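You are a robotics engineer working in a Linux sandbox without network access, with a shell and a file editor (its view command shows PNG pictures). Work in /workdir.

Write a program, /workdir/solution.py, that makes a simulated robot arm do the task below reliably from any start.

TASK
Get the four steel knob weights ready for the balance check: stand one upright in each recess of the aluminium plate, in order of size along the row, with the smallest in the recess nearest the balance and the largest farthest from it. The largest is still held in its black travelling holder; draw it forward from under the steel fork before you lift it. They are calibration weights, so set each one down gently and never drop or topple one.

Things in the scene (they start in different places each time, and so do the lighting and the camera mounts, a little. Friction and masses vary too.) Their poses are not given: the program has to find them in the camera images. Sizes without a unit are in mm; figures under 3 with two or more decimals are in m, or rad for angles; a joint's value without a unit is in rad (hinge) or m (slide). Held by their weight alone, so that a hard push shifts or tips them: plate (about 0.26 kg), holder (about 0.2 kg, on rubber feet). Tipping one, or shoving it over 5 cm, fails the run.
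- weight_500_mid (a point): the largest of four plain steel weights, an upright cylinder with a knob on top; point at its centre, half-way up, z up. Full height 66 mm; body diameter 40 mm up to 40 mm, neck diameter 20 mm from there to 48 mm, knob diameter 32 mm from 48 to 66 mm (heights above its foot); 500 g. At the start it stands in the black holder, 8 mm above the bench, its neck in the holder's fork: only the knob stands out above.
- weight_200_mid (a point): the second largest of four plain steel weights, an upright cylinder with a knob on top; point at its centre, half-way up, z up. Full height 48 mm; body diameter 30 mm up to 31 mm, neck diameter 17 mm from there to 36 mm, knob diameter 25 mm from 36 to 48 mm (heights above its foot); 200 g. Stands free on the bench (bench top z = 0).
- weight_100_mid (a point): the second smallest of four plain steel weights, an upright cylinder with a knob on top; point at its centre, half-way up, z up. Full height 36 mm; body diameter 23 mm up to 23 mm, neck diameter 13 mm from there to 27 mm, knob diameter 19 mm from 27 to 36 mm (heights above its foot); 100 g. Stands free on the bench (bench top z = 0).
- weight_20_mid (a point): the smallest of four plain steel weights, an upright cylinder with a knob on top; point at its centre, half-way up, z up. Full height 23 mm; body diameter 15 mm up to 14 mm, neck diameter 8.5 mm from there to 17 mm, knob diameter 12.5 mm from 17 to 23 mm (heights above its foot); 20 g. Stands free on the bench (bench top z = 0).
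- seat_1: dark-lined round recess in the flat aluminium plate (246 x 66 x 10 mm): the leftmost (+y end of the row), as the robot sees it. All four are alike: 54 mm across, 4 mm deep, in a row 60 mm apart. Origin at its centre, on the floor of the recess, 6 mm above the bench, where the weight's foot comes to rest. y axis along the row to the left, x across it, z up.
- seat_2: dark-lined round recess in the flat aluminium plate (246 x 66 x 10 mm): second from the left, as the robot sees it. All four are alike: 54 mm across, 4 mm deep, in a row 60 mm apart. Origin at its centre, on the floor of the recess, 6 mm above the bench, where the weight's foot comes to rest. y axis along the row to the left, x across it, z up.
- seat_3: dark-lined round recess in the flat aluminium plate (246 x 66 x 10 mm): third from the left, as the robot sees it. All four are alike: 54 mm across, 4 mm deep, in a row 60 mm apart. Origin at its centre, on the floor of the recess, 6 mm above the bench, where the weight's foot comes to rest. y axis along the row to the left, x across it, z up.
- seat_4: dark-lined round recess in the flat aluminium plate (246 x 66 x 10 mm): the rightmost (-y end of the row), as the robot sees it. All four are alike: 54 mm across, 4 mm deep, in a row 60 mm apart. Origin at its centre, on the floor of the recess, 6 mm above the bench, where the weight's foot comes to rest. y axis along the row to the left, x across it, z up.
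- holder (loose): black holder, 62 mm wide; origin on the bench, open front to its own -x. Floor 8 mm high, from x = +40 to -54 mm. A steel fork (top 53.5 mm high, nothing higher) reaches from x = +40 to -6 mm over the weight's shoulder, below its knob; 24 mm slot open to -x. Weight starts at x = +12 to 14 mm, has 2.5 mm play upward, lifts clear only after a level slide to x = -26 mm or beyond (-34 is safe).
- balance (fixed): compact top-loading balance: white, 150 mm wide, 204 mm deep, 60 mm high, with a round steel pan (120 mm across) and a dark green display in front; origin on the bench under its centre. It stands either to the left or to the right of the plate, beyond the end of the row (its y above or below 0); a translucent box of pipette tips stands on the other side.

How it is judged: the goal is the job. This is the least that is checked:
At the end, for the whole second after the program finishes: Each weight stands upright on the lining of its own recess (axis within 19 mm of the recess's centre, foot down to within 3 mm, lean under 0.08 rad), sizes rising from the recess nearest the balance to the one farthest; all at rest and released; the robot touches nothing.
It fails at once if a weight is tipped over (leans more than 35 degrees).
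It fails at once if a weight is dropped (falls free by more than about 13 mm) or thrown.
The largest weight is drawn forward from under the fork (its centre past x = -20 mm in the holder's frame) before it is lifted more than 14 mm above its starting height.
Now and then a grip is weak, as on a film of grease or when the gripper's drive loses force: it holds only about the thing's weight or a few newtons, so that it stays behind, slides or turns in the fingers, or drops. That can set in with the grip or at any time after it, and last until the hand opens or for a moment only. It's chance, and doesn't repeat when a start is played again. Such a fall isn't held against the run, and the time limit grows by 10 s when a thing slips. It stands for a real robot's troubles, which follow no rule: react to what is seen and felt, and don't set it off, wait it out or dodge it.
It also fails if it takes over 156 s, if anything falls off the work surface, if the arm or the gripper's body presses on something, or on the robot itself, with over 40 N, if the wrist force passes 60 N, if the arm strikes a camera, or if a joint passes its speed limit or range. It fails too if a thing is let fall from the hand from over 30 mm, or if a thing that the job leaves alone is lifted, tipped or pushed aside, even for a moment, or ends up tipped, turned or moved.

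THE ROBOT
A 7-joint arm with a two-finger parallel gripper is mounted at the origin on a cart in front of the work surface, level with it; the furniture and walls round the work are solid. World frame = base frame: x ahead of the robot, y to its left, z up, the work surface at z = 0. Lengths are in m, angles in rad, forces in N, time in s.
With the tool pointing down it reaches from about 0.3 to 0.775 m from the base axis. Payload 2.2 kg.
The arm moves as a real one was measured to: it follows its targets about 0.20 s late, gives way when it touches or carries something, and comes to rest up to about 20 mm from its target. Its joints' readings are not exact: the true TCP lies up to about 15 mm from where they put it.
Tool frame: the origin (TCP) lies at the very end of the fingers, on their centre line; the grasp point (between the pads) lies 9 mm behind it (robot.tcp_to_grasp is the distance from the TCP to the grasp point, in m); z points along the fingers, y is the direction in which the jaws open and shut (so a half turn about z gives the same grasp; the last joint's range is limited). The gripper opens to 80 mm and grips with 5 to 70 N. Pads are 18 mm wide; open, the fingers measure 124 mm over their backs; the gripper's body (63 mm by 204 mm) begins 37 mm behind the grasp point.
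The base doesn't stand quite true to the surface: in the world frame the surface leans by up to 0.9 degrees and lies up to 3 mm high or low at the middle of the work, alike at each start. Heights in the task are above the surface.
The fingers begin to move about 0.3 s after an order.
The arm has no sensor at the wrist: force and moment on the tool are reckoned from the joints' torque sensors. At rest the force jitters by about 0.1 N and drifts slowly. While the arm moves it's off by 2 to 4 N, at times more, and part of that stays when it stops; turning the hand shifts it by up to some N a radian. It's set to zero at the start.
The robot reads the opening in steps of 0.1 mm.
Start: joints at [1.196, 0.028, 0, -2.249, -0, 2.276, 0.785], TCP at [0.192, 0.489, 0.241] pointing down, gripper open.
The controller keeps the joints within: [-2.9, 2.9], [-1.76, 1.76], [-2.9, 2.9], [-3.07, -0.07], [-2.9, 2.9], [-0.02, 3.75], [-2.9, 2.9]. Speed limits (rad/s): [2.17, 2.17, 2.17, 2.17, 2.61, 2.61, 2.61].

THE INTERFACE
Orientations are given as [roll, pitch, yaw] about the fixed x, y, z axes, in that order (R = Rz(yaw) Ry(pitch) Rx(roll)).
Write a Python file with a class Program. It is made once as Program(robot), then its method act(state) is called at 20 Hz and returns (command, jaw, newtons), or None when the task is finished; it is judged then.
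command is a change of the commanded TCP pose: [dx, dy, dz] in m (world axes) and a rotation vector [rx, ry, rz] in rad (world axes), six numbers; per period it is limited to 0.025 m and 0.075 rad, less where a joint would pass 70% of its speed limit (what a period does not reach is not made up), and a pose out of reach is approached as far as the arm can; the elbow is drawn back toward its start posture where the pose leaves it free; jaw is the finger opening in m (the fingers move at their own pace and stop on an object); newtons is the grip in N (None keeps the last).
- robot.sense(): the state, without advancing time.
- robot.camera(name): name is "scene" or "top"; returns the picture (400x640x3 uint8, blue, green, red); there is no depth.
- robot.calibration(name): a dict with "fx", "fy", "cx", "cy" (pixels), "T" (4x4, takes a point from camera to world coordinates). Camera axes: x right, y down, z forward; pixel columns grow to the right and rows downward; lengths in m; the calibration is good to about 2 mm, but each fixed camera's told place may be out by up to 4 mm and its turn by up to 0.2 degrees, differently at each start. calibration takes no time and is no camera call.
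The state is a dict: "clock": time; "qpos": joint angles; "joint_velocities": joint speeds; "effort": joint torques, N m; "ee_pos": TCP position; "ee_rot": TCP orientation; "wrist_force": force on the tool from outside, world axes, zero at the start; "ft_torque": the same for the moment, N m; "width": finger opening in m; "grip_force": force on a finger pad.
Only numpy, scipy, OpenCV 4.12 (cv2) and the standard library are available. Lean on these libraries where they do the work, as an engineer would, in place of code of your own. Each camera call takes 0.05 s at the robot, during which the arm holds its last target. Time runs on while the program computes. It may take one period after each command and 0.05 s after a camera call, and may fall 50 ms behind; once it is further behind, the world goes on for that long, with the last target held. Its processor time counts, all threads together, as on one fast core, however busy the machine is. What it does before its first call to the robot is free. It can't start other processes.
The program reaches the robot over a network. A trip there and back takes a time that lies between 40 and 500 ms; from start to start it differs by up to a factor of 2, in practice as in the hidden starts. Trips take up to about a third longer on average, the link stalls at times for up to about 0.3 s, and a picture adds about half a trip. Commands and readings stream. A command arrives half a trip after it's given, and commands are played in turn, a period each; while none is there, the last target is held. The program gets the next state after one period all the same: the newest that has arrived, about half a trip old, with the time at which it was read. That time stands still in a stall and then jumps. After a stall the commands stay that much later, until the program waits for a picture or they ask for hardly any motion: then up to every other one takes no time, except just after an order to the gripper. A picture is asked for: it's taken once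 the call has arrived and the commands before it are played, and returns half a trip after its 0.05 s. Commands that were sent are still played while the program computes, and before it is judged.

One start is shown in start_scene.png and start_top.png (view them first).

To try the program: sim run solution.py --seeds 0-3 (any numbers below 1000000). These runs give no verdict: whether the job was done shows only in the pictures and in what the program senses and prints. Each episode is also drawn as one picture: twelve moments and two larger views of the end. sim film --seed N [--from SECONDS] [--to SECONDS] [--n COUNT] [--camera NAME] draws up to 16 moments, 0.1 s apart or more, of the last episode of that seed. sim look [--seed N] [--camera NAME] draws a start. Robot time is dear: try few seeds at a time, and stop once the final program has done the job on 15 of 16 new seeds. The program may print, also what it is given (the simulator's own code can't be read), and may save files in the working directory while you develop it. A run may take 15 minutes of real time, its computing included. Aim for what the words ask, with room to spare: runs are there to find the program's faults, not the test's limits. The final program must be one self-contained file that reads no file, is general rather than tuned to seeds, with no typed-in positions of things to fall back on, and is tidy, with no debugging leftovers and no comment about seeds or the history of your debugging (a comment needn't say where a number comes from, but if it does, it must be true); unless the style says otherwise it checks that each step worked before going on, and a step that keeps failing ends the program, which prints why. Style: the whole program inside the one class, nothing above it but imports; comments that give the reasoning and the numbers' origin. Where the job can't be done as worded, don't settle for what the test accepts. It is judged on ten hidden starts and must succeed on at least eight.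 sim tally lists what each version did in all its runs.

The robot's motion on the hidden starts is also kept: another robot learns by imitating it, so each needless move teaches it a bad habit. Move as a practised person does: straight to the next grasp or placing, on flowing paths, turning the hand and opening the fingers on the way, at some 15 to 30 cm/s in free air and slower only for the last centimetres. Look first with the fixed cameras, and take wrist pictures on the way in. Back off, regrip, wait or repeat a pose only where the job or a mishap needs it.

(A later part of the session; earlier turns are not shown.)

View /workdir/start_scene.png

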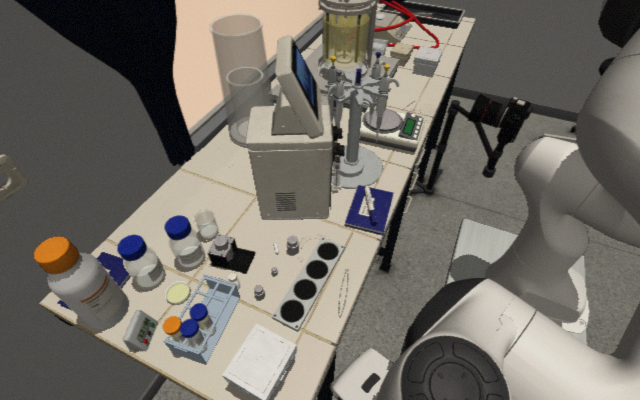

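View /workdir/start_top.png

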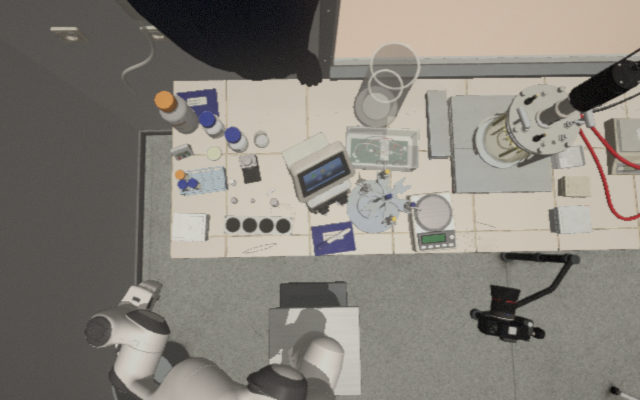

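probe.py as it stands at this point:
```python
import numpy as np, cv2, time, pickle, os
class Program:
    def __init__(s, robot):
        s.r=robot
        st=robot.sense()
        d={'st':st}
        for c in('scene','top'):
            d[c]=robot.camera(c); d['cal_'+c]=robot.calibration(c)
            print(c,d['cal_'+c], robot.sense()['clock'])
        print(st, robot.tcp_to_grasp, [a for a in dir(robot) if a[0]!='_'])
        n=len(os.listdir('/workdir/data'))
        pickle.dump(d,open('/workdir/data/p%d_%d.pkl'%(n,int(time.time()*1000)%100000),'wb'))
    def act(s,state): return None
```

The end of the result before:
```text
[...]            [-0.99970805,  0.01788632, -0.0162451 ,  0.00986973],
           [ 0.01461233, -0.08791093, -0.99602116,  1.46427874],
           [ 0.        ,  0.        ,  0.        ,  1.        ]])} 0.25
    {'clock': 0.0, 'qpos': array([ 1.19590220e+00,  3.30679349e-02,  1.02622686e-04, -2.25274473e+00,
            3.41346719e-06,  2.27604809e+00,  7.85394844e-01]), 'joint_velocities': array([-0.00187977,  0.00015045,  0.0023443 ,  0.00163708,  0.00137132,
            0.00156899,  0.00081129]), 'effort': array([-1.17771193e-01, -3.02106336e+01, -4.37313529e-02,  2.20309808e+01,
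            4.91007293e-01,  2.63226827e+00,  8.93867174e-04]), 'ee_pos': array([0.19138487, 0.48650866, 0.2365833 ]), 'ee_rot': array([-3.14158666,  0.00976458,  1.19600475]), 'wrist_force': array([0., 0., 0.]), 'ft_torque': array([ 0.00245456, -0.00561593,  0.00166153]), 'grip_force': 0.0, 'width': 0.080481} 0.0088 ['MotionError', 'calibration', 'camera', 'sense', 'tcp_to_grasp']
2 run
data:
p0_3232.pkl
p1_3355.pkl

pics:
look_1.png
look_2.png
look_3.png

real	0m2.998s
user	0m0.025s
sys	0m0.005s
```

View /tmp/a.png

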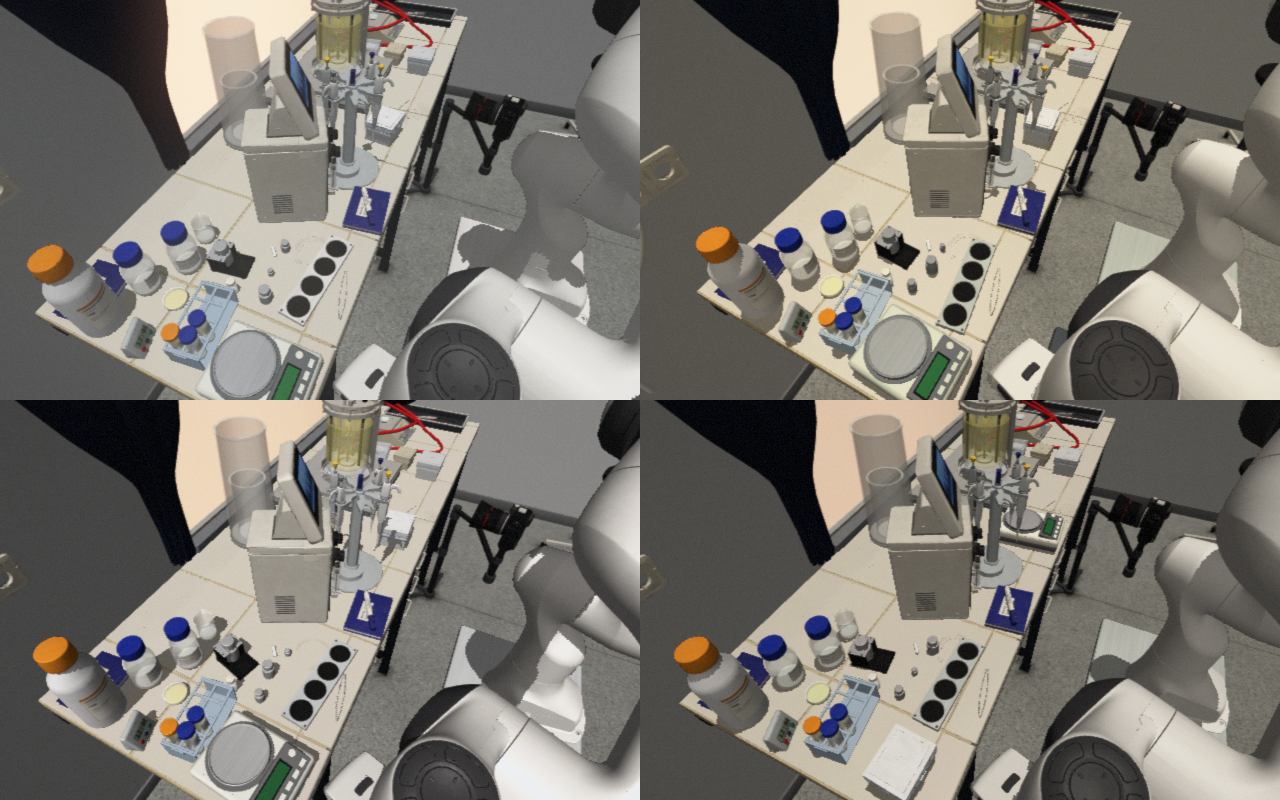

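```bash
cd /workdir; sed -i 's/^ *print(.*$//' probe.py; sim run probe.py --seeds 2-11 | grep -c ran; ls data; cat > u.py <<'E'
import numpy as np, cv2, pickle, glob
def load():
    fs=sorted(glob.glob('/workdir/data/p*.pkl'),key=lambda f:int(f.split('/p')[-1].split('_')[0]))
    return [pickle.load(open(f,'rb')) for f in fs]
def proj(c,P):
    P=np.asarray(P,float); T=c['T']; q=(P-T[:3,3])@T[:3,:3]
    return np.stack([c['fx']*q[...,0]/q[...,2]+c['cx'],c['fy']*q[...,1]/q[...,2]+c['cy']],-1)
def back(c,uv,z):
    uv=np.asarray(uv,float);T=c['T']
    d=np.stack([(uv[...,0]-c['cx'])/c['fx'],(uv[...,1]-c['cy'])/c['fy'],np.ones(uv.shape[:-1])],-1)@T[:3,:3].T
    return T[:3,3]+d*((z-T[2,3])/d[...,2])[...,None]
def rect(im,c,z,x0,x1,y0,y1,res,grid=True):
    xs=np.arange(x1,x0,-res);ys=np.arange(y1,y0,-res)
    X,Y=np.meshgrid(xs,ys,indexing='ij')
    uv=proj(c,np.stack([X,Y,X*0+z],-1)).astype(np.float32)
    o=cv2.remap(im,uv[...,0],uv[...,1],cv2.INTER_CUBIC)
    if grid:
        for x in np.arange(np.ceil(x0*10)/10,x1,.1):
            r=int((x1-x)/res);cv2.line(o,(0,r),(o.shape[1],r),(0,0,255),1);cv2.putText(o,'%.1f'%x,(0,r),0,.4,(0,0,255))
        for y in np.arange(np.ceil(y0*10)/10,y1,.1):
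            r=int((y1-y)/res);cv2.line(o,(r,0),(r,o.shape[0]),(0,0,255),1);cv2.putText(o,'%.1f'%y,(r,10),0,.4,(0,0,255))
    return o
E
python3 -c "
from u import *
D=load()
o=[rect(d['top'],d['cal_top'],0,.3,.85,-.5,.6,.002) for d in D]
cv2.imwrite('/tmp/a.png',np.vstack([np.hstack(o[i:i+3]) for i in range(0,12,3)]))
d=D[0]
cv2.imwrite('/tmp/b.png',np.hstack([rect(d[c],d['cal_'+c],0,.3,.85,-.05,.5,.0007) for c in ('top','scene')]))
"
```

View /tmp/a.png

View /tmp/b.png

```text
10
p0_3232.pkl
p10_41271.pkl
p11_41728.pkl
p1_3355.pkl
p2_32723.pkl
p3_33235.pkl
p4_34223.pkl
p5_34469.pkl
p6_37495.pkl
p7_38207.pkl
p8_39295.pkl
p9_39569.pkl
```

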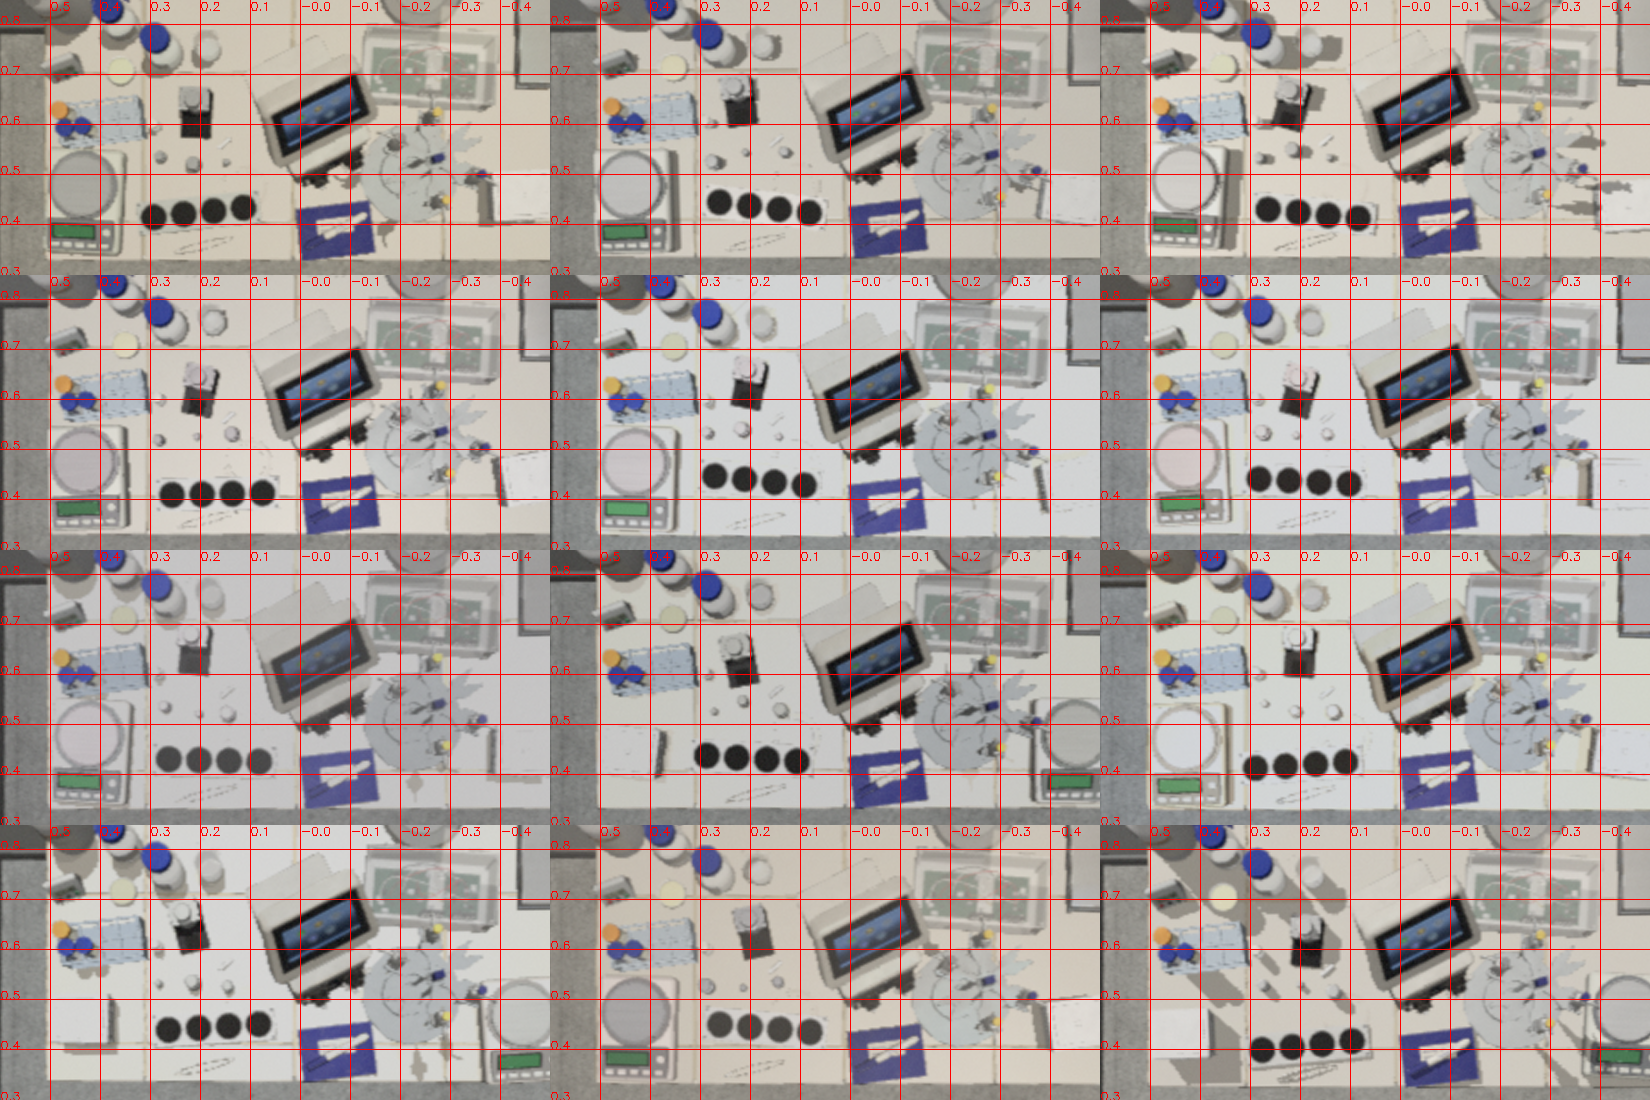

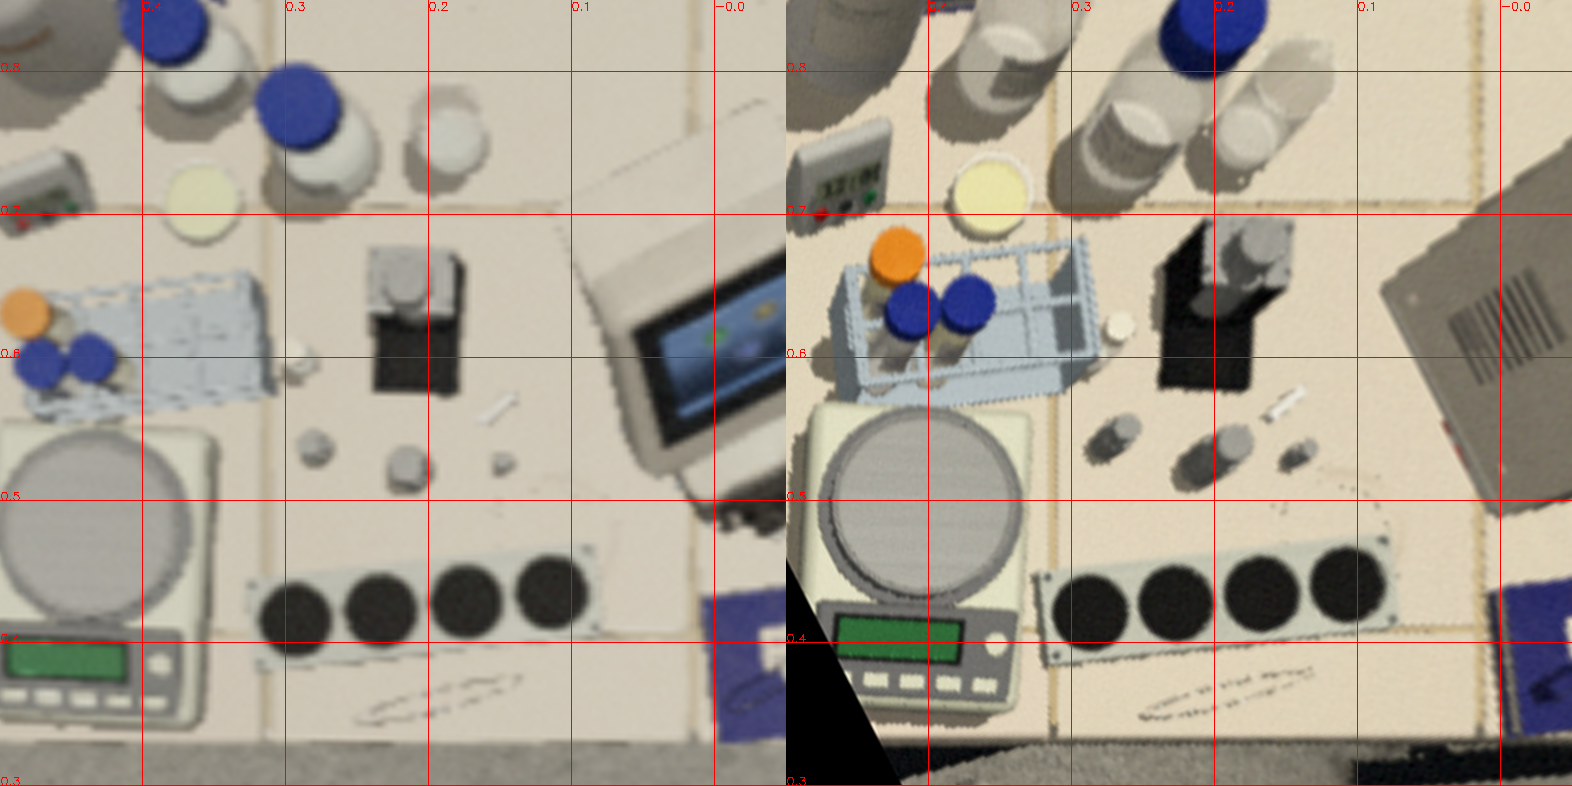

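```bash
cd /workdir; mkdir -p ex; cat > exp1.py <<'E'
import numpy as np, cv2, time, pickle, os
from scipy.spatial.transform import Rotation as Ro
class Program:
    def __init__(s, robot):
        s.r=robot; s.log=[]; s.pics=[]
        s.st=robot.sense()
        s.p=np.array([.192,.489,.241]); s.R=Ro.from_euler('xyz',[np.pi,0,1.196]); s.jaw=.08
        s.g=s.run()
    def snap(s):
        d={c:s.r.camera(c) for c in('scene','top')}
        for c in('scene','top'): d['cal_'+c]=s.r.calibration(c)
        d['st']=s.r.sense(); d['p']=s.p.copy(); s.pics.append(d)
    def move(s,p,yaw,T,hold=1.2,tilt=(0,0,0)):
        p0=s.p.copy();R0=s.R;R1=Ro.from_rotvec(tilt)*Ro.from_euler('xyz',[np.pi,0,np.radians(yaw)]);rv=(R1*R0.inv()).as_rotvec()
        n=int(T*20)
        for i in range(1,n+1):
            u=i/n;u=u**3*(10-15*u+6*u*u)
            q=p0+(np.array(p)-p0)*u;R=Ro.from_rotvec(rv*u)*R0
            c=np.r_[q-s.p,(R*s.R.inv()).as_rotvec()];s.p=q;s.R=R
            yield c
        for i in range(int(hold*20)): yield np.zeros(6)
    def run(s):
        s.snap(); s.jaw=.045
        yield from s.move((.50,.22,.12),90,2.5); s.snap()
        yield from s.move((.50,.22,.12),125,1.2); s.snap()
        yield from s.move((.50,.22,.12),45,1.8); s.snap()
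        yield from s.move((.50,.22,.12),0,1.2); s.snap()
        yield from s.move((.43,.20,.05),90,2); s.snap()
        for d in [(.003,0,0),(.003,0,0),(.003,0,0),(0,.003,0),(0,.003,0),(0,.003,0),(0,0,-.003),(0,0,-.003),(0,0,-.003)]:
            yield from s.move(s.p+d,90,.2,.5)
        yield from s.move((.43,.20,.13),90,1,0)
        yield from s.move((.61,.21,.12),60,1.5); s.snap()
        pickle.dump((s.log,s.pics),open('/workdir/ex/e1_%d.pkl'%len(os.listdir('/workdir/ex')),'wb'))
    def act(s,state):
        s.st=state
        try: c=next(s.g)
        except StopIteration: return None
        s.log.append((state,s.p.copy(),s.R.as_rotvec()))
        return c,s.jaw,20
E
sim run exp1.py --seeds 0; ls ex pics; python3 -c "
from u import *
log,P=pickle.load(open('ex/e1_0.pkl','rb'))
o=[]
for d in P:
    print(d['p'],(d['st']['ee_pos']-d['p']).round(4),d['st']['ee_rot'].round(3),d['st']['wrist_force'].round(2))
    r=[]
    for c in ('scene','top'):
        uv=proj(d['cal_'+c],d['st']['ee_pos']); cx,cy=uv.astype(int)
        im=cv2.resize(cv2.getRectSubPix(d[c],(121,121),(int(cx),int(cy))),None,fx=4,fy=4,interpolation=cv2.INTER_CUBIC)
        cv2.circle(im,tuple(((uv-[cx,cy]+60.5)*4).astype(int)),3,(0,0,255),-1); r.append(im)
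    o.append(np.vstack(r))
cv2.imwrite('/tmp/a.png',np.hstack(o[:4]));cv2.imwrite('/tmp/b.png',np.hstack(o[4:]))
"
```

View /tmp/a.png

View /tmp/b.png

```text
seed 0: ran (28.87 s)
  peaks (forces smoothed over 0.04 s; joint_speed as a share of its limit): {'wrist_N': 1.13, 'joint_speed': 0.52}
seed 0 drawn, picture: /workdir/pics/film_13_0.png
1 run
ex:
e1_0.pkl

pics:
film_13_0.png
look_1.png
look_2.png
look_3.png
[0.192 0.489 0.241] [-0.0006 -0.0025 -0.0044] [3.142 0.01  1.196] [ 0.02 -0.5   0.1 ]
[0.5  0.22 0.12] [-0.0077 -0.0032 -0.0041] [-3.122  0.004  1.561] [-4.27  0.8  -0.86]
[0.5  0.22 0.12] [-0.0074 -0.0026 -0.0048] [-3.122 -0.006  2.164] [-7.89 -1.28 -0.82]
[0.5  0.22 0.12] [-0.0063 -0.0039 -0.0039] [-3.132  0.015  0.795] [ 2.65 -1.44  0.57]
[0.5  0.22 0.12] [-0.0063 -0.0039 -0.0039] [3.138 0.018 0.01 ] [ 6.62 -6.73 -0.57]
[0.43 0.2  0.05] [-0.0012 -0.0023 -0.0028] [-3.126  0.014  1.565] [-3.34  0.94 -0.86]
[0.61 0.21 0.12] [-0.0049 -0.0035 -0.0054] [3.135e+00 2.000e-03 1.061e+00] [ 0.34 -0.59 -1.25]
```

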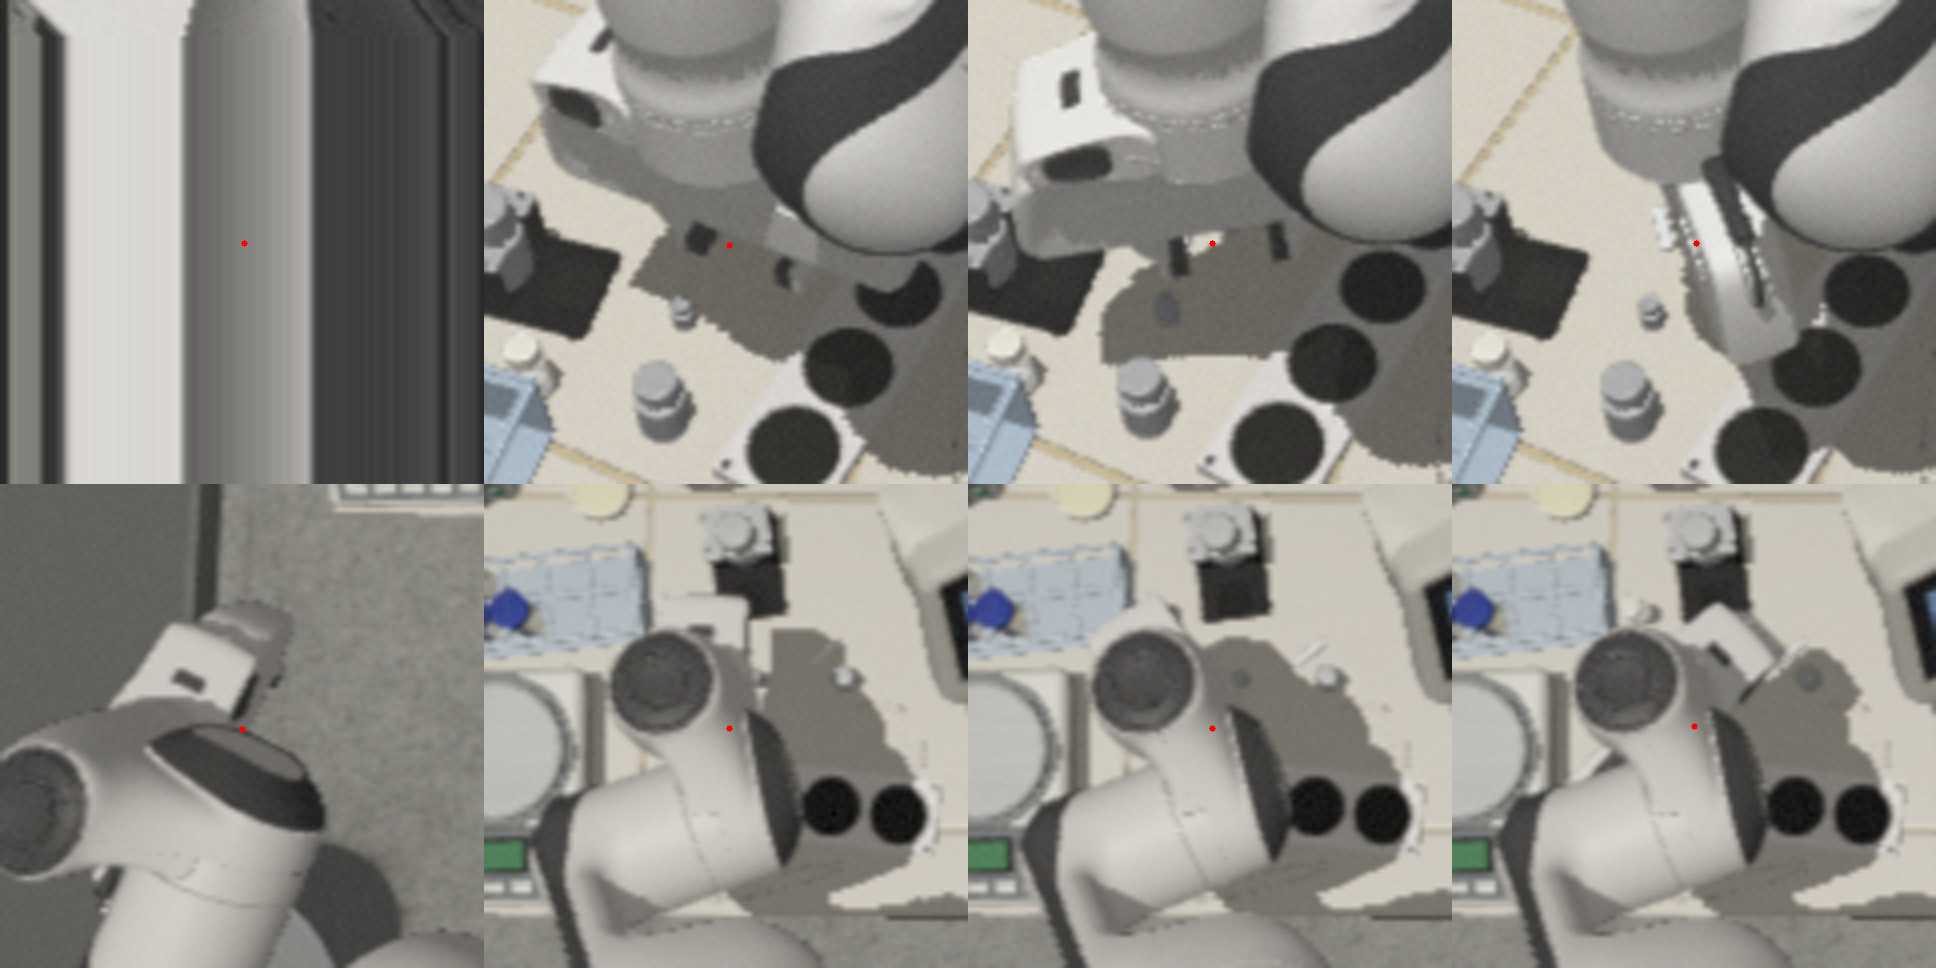

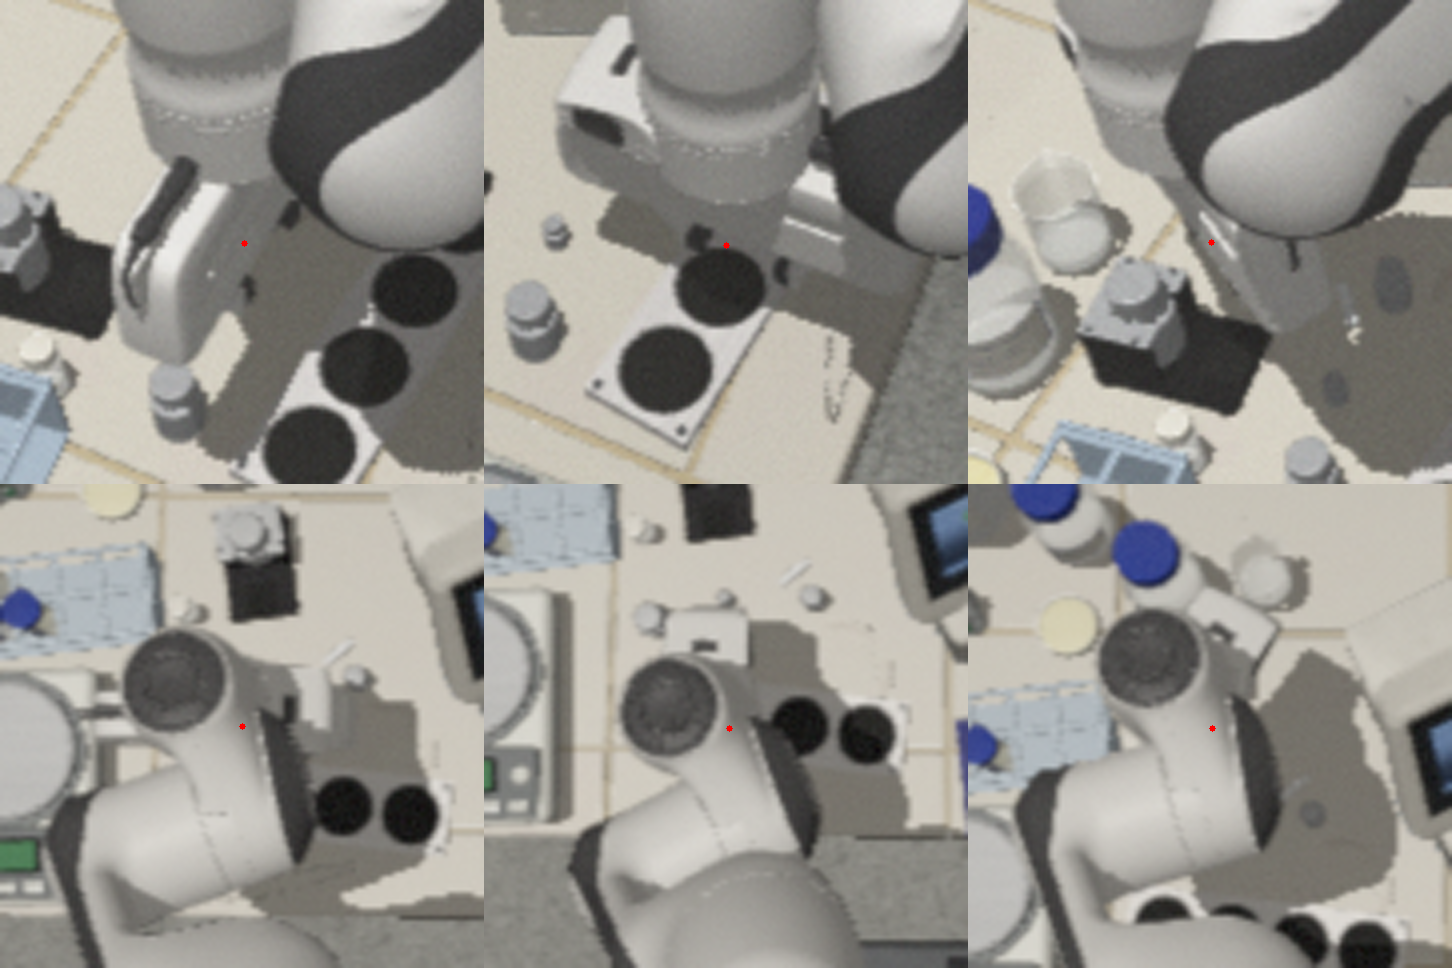

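```bash
cd /workdir; python3 -c "import matplotlib" ; cat >> u.py <<'E'
def plot(series,fn,W=1700,H=190):
    ims=[]
    for name,t,Y in series:
        Y=np.asarray(Y,float).reshape(len(t),-1); im=np.full((H,W,3),255,np.uint8)
        lo,hi=np.nanmin(Y),np.nanmax(Y); hi+=1e-9
        X=(t-t[0])/(t[-1]-t[0])*(W-60)+55
        for s in range(int(np.ceil(t[0])),int(t[-1])+1):
            x=int((s-t[0])/(t[-1]-t[0])*(W-60)+55);cv2.line(im,(x,0),(x,H),(225,225,225));cv2.putText(im,str(s),(x,H-2),0,.35,(0,0,0))
        for v in np.linspace(lo,hi,5).tolist()+([0] if lo<0<hi else []):
            y=int((hi-v)/(hi-lo)*(H-24)+10);cv2.line(im,(50,y),(W,y),(150,150,150) if v==0 else (225,225,225));cv2.putText(im,'%.1f'%v,(0,y+3),0,.4,(0,0,0))
        for k in range(Y.shape[1]):
            cv2.polylines(im,[np.stack([X,(hi-Y[:,k])/(hi-lo)*(H-24)+10],1).astype(np.int32)],False,[(0,0,255),(0,150,0),(255,0,0),(0,0,0)][k%4],1,cv2.LINE_AA)
        cv2.putText(im,name,(60,14),0,.5,(0,0,0)); ims.append(im)
    cv2.imwrite(fn,np.vstack(ims))
E
python3 -c "
from u import *
from scipy.spatial.transform import Rotation as Ro
log,P=pickle.load(open('ex/e1_0.pkl','rb'))
t=np.array([l[0]['clock'] for l in log]);p=np.array([l[0]['ee_pos'] for l in log]);c=np.array([l[1] for l in log]);f=np.array([l[0]['wrist_force'] for l in log])
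r=np.array([(Ro.from_euler('xyz',l[0]['ee_rot'])*Ro.from_rotvec(l[2]).inv()).as_rotvec() for l in log])
plot([('p',t,p*1000),('err',t,np.clip((p-c)*1000,-15,15)),('f',t,f),('rot',t,np.clip(r*1000,-40,40)),('w',t,[l[0]['width']*1000 for l in log])],'/tmp/a.png')
print(np.diff(t)[:40].round(3))
i=np.where(c[:,2]<.0501)[0]
for k in i[20::2]: print(round(t[k],2),(c[k]*1000).round(1),(p[k]*1000).round(1),f[k].round(1))
D=load();o=[]
for d in D:
    cx,cy=proj(d['cal_scene'],[.56,.21,0.02]).astype(int)
    o.append(cv2.resize(d['scene'][cy-48:cy+48,cx-48:cx+48],None,fx=5,fy=5,interpolation=cv2.INTER_NEAREST))
cv2.imwrite('/tmp/b.png',np.vstack([np.hstack(o[i:i+4]) for i in range(0,12,4)]))
"
```

View /tmp/a.png

View /tmp/b.png

```text
[0.417 0.05  0.05  0.05  0.042 0.058 0.05  0.05  0.05  0.042 0.05  0.058
 0.05  0.05  0.05  0.033 0.067 0.05  0.042 0.058 0.05  0.05  0.05  0.058
 0.042 0.05  0.05  0.05  0.05  0.05  0.058 0.033 0.058 0.05  0.05  0.042
 0.067 0.042 0.05  0.05 ]
16.22 [430. 200.  50.] [428.4 198.3  47.5] [-3.   1.4 -0.4]
16.34 [430. 200.  50.] [428.7 197.9  47.5] [-3.9  1.   0.2]
16.4 [430. 200.  50.] [428.7 197.7  47.5] [-4.2  0.9 -0.3]
16.53 [430. 200.  50.] [428.8 197.6  47.4] [-3.4  1.1 -0.5]
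17.04 [431.5 200.   50. ] [428.8 197.7  47.3] [-3.6  1.  -0.6]
17.14 [433. 200.  50.] [428.8 197.7  47.3] [-3.4  1.2 -0.6]
17.23 [433. 200.  50.] [428.8 197.6  47.3] [-3.6  0.8 -0.5]
17.32 [433. 200.  50.] [429.  197.3  47.2] [-3.5  0.6 -1.1]
17.44 [433. 200.  50.] [429.3 196.7  47.2] [-3.8 -0.6 -0.9]
17.54 [433. 200.  50.] [429.5 196.4  47.2] [-4.1 -1.2 -1.5]
17.64 [433. 200.  50.] [429.5 196.3  47.1] [-4.3 -1.2 -2.1]
17.74 [434.5 200.   50. ] [429.4 196.5  47.1] [-4.8 -0.7 -1.9]
17.84 [436. 200.  50.] [429.4 196.5  47.1] [-4.7 -0.2 -1.8]
17.94 [436. 200.  50.] [429.4 196.6  47.1] [-4.5 -0.4 -1.9]
18.04 [436. 200.  50.] [429.5 196.3  47. ] [-3.7 -0.1 -1.2]
18.13 [436. 200.  50.] [429.8 195.9  47. ] [-3.6  0.4 -1.2]
18.24 [436. 200.  50.] [430.  195.4  47. ] [-4.5 -0.1 -1.7]
18.33 [436. 200.  50.] [430.  195.3  47. ] [-3.9 -0.5 -1.7]
18.38 [437.5 200.   50. ] [430.  195.3  47. ] [-4.1 -0.3 -1.5]
18.54 [439. 200.  50.] [430.  195.5  46.9] [-3.7 -0.4 -1. ]
18.64 [439. 200.  50.] [429.9 195.6  46.9] [-4.  -0.4 -1.1]
18.74 [439. 200.  50.] [430.  195.5  47. ] [-4.3 -0.3 -1.4]
18.84 [439. 200.  50.] [430.9 195.5  47.3] [-4.  -0.2 -1.4]
18.95 [439. 200.  50.] [432.2 195.3  47.9] [-2.5 -1.1 -1.3]
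19.04 [439. 200.  50.] [432.7 195.2  48.1] [-2.7 -1.3 -1.1]
19.15 [439.  201.5  50. ] [432.8 195.2  48.2] [-2.4 -1.  -1.1]
19.23 [439. 203.  50.] [432.8 195.3  48.2] [-2.7 -0.4 -0.9]
19.33 [439. 203.  50.] [432.7 195.4  48.1] [-3.1 -0.7 -1.4]
19.44 [439. 203.  50.] [432.7 195.5  48.1] [-2.9 -0.9 -1.5]
19.54 [439. 203.  50.] [432.7 196.4  48.2] [-2.1  0.  -0.5]
19.64 [439. 203.  50.] [432.7 197.7  48.3] [-2.6  1.2  0.2]
19.74 [439. 203.  50.] [432.6 198.5  48.3] [-3.1  0.7  0.6]
19.83 [439.  204.5  50. ] [432.6 198.6  48.2] [-3.   0.7  0.5]
19.93 [439. 206.  50.] [432.7 198.5  48.2] [-3.1  0.8  0.4]
20.05 [439. 206.  50.] [432.7 198.4  48.2] [-3.3  0.9  0.7]
20.13 [439. 206.  50.] [432.8 198.4  48.2] [-3.2  1.1  0.8]
20.24 [439. 206.  50.] [432.8 199.3  48.2] [-3.4  0.3 -0.2]
20.34 [439. 206.  50.] [432.8 200.7  48.3] [-3.4 -0.5 -0. ]
20.44 [439. 206.  50.] [432.7 201.5  48.2] [-2.7 -0.7 -0.4]
20.54 [439.  207.5  50. ] [432.7 201.6  48.1] [-2.4 -0.8 -0.5]
20.65 [439. 209.  50.] [432.8 201.5  48.1] [-2.1 -0.6 -0.8]
20.74 [439. 209.  50.] [432.9 201.4  48.1] [-2.3 -0.4 -0.5]
20.84 [439. 209.  50.] [432.9 201.4  48.1] [-2.4 -0.8 -0.4]
20.94 [439. 209.  50.] [433.  202.3  48.2] [-3.2 -0.1 -1.5]
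21.03 [439. 209.  50.] [433.  203.6  48.2] [-3.2  0.4 -0.6]
21.14 [439. 209.  50.] [432.9 204.4  48.1] [-3.6  0.  -0.2]
21.23 [439.  209.   48.5] [432.9 204.6  48.1] [-3.7  0.   0.3]
21.33 [439. 209.  47.] [432.9 204.5  48. ] [-3.9  0.4  0.3]
21.43 [439. 209.  47.] [433.  204.3  48. ] [-3.7  0.7  0.2]
21.55 [439. 209.  47.] [433.  204.2  47.9] [-3.7  1.1  0. ]
21.64 [439. 209.  47.] [432.8 204.2  47.2] [-3.5  1.1 -1.1]
21.73 [439. 209.  47.] [432.5 204.1  46.3] [-3.4  1.3 -0.9]
21.84 [439. 209.  47.] [432.3 204.1  45.4] [-3.1  1.7 -0.2]
21.94 [439.  209.   45.5] [432.4 204.1  45.1] [-3.2  1.2  0.4]
22.03 [439. 209.  44.] [432.5 204.2  45.1] [-3.4  1.3  0.4]
22.14 [439. 209.  44.] [432.6 204.2  45.2] [-3.4  1.2  0.2]
22.15 [439. 209.  44.] [432.6 204.2  45.2] [-3.6  1.3  0.1]
22.15 [439. 209.  44.] [432.6 204.2  45.2] [-3.6  1.3  0.1]
22.44 [439. 209.  44.] [432.2 204.1  43.5] [-3.   1.4  0.2]
22.53 [439. 209.  44.] [432.1 204.   42.7] [-3.1  1.2  0.1]
22.64 [439.  209.   42.5] [432.2 204.   42.3] [-3.4  0.7 -0.3]
22.74 [439. 209.  41.] [432.3 204.1  42.3] [-3.1  0.5 -0.5]
22.84 [439. 209.  41.] [432.4 204.1  42.3] [-3.1  1.  -0.2]
22.94 [439. 209.  41.] [432.4 204.2  41.9] [-2.9  0.8 -0. ]
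23.04 [439. 209.  41.] [432.2 204.1  40.8] [-3.4 -0.8  0.3]
23.13 [439. 209.  41.] [432.1 204.1  39.9] [-3.1 -0.7  0.1]
23.24 [439. 209.  41.] [432.1 204.1  39.4] [-4.2  0.   0.1]
23.34 [438.9 208.9  41.8] [432.3 204.1  39.3] [-3.9  0.3 -0.2]
23.44 [438.5 208.5  46.2] [432.4 204.1  39.3] [-4.2  0.4 -0.2]
Traceback (most recent call last):
  File "<string>", line 1, in <module>
    import matplotlib
ModuleNotFoundError: No module named 'matplotlib'
```

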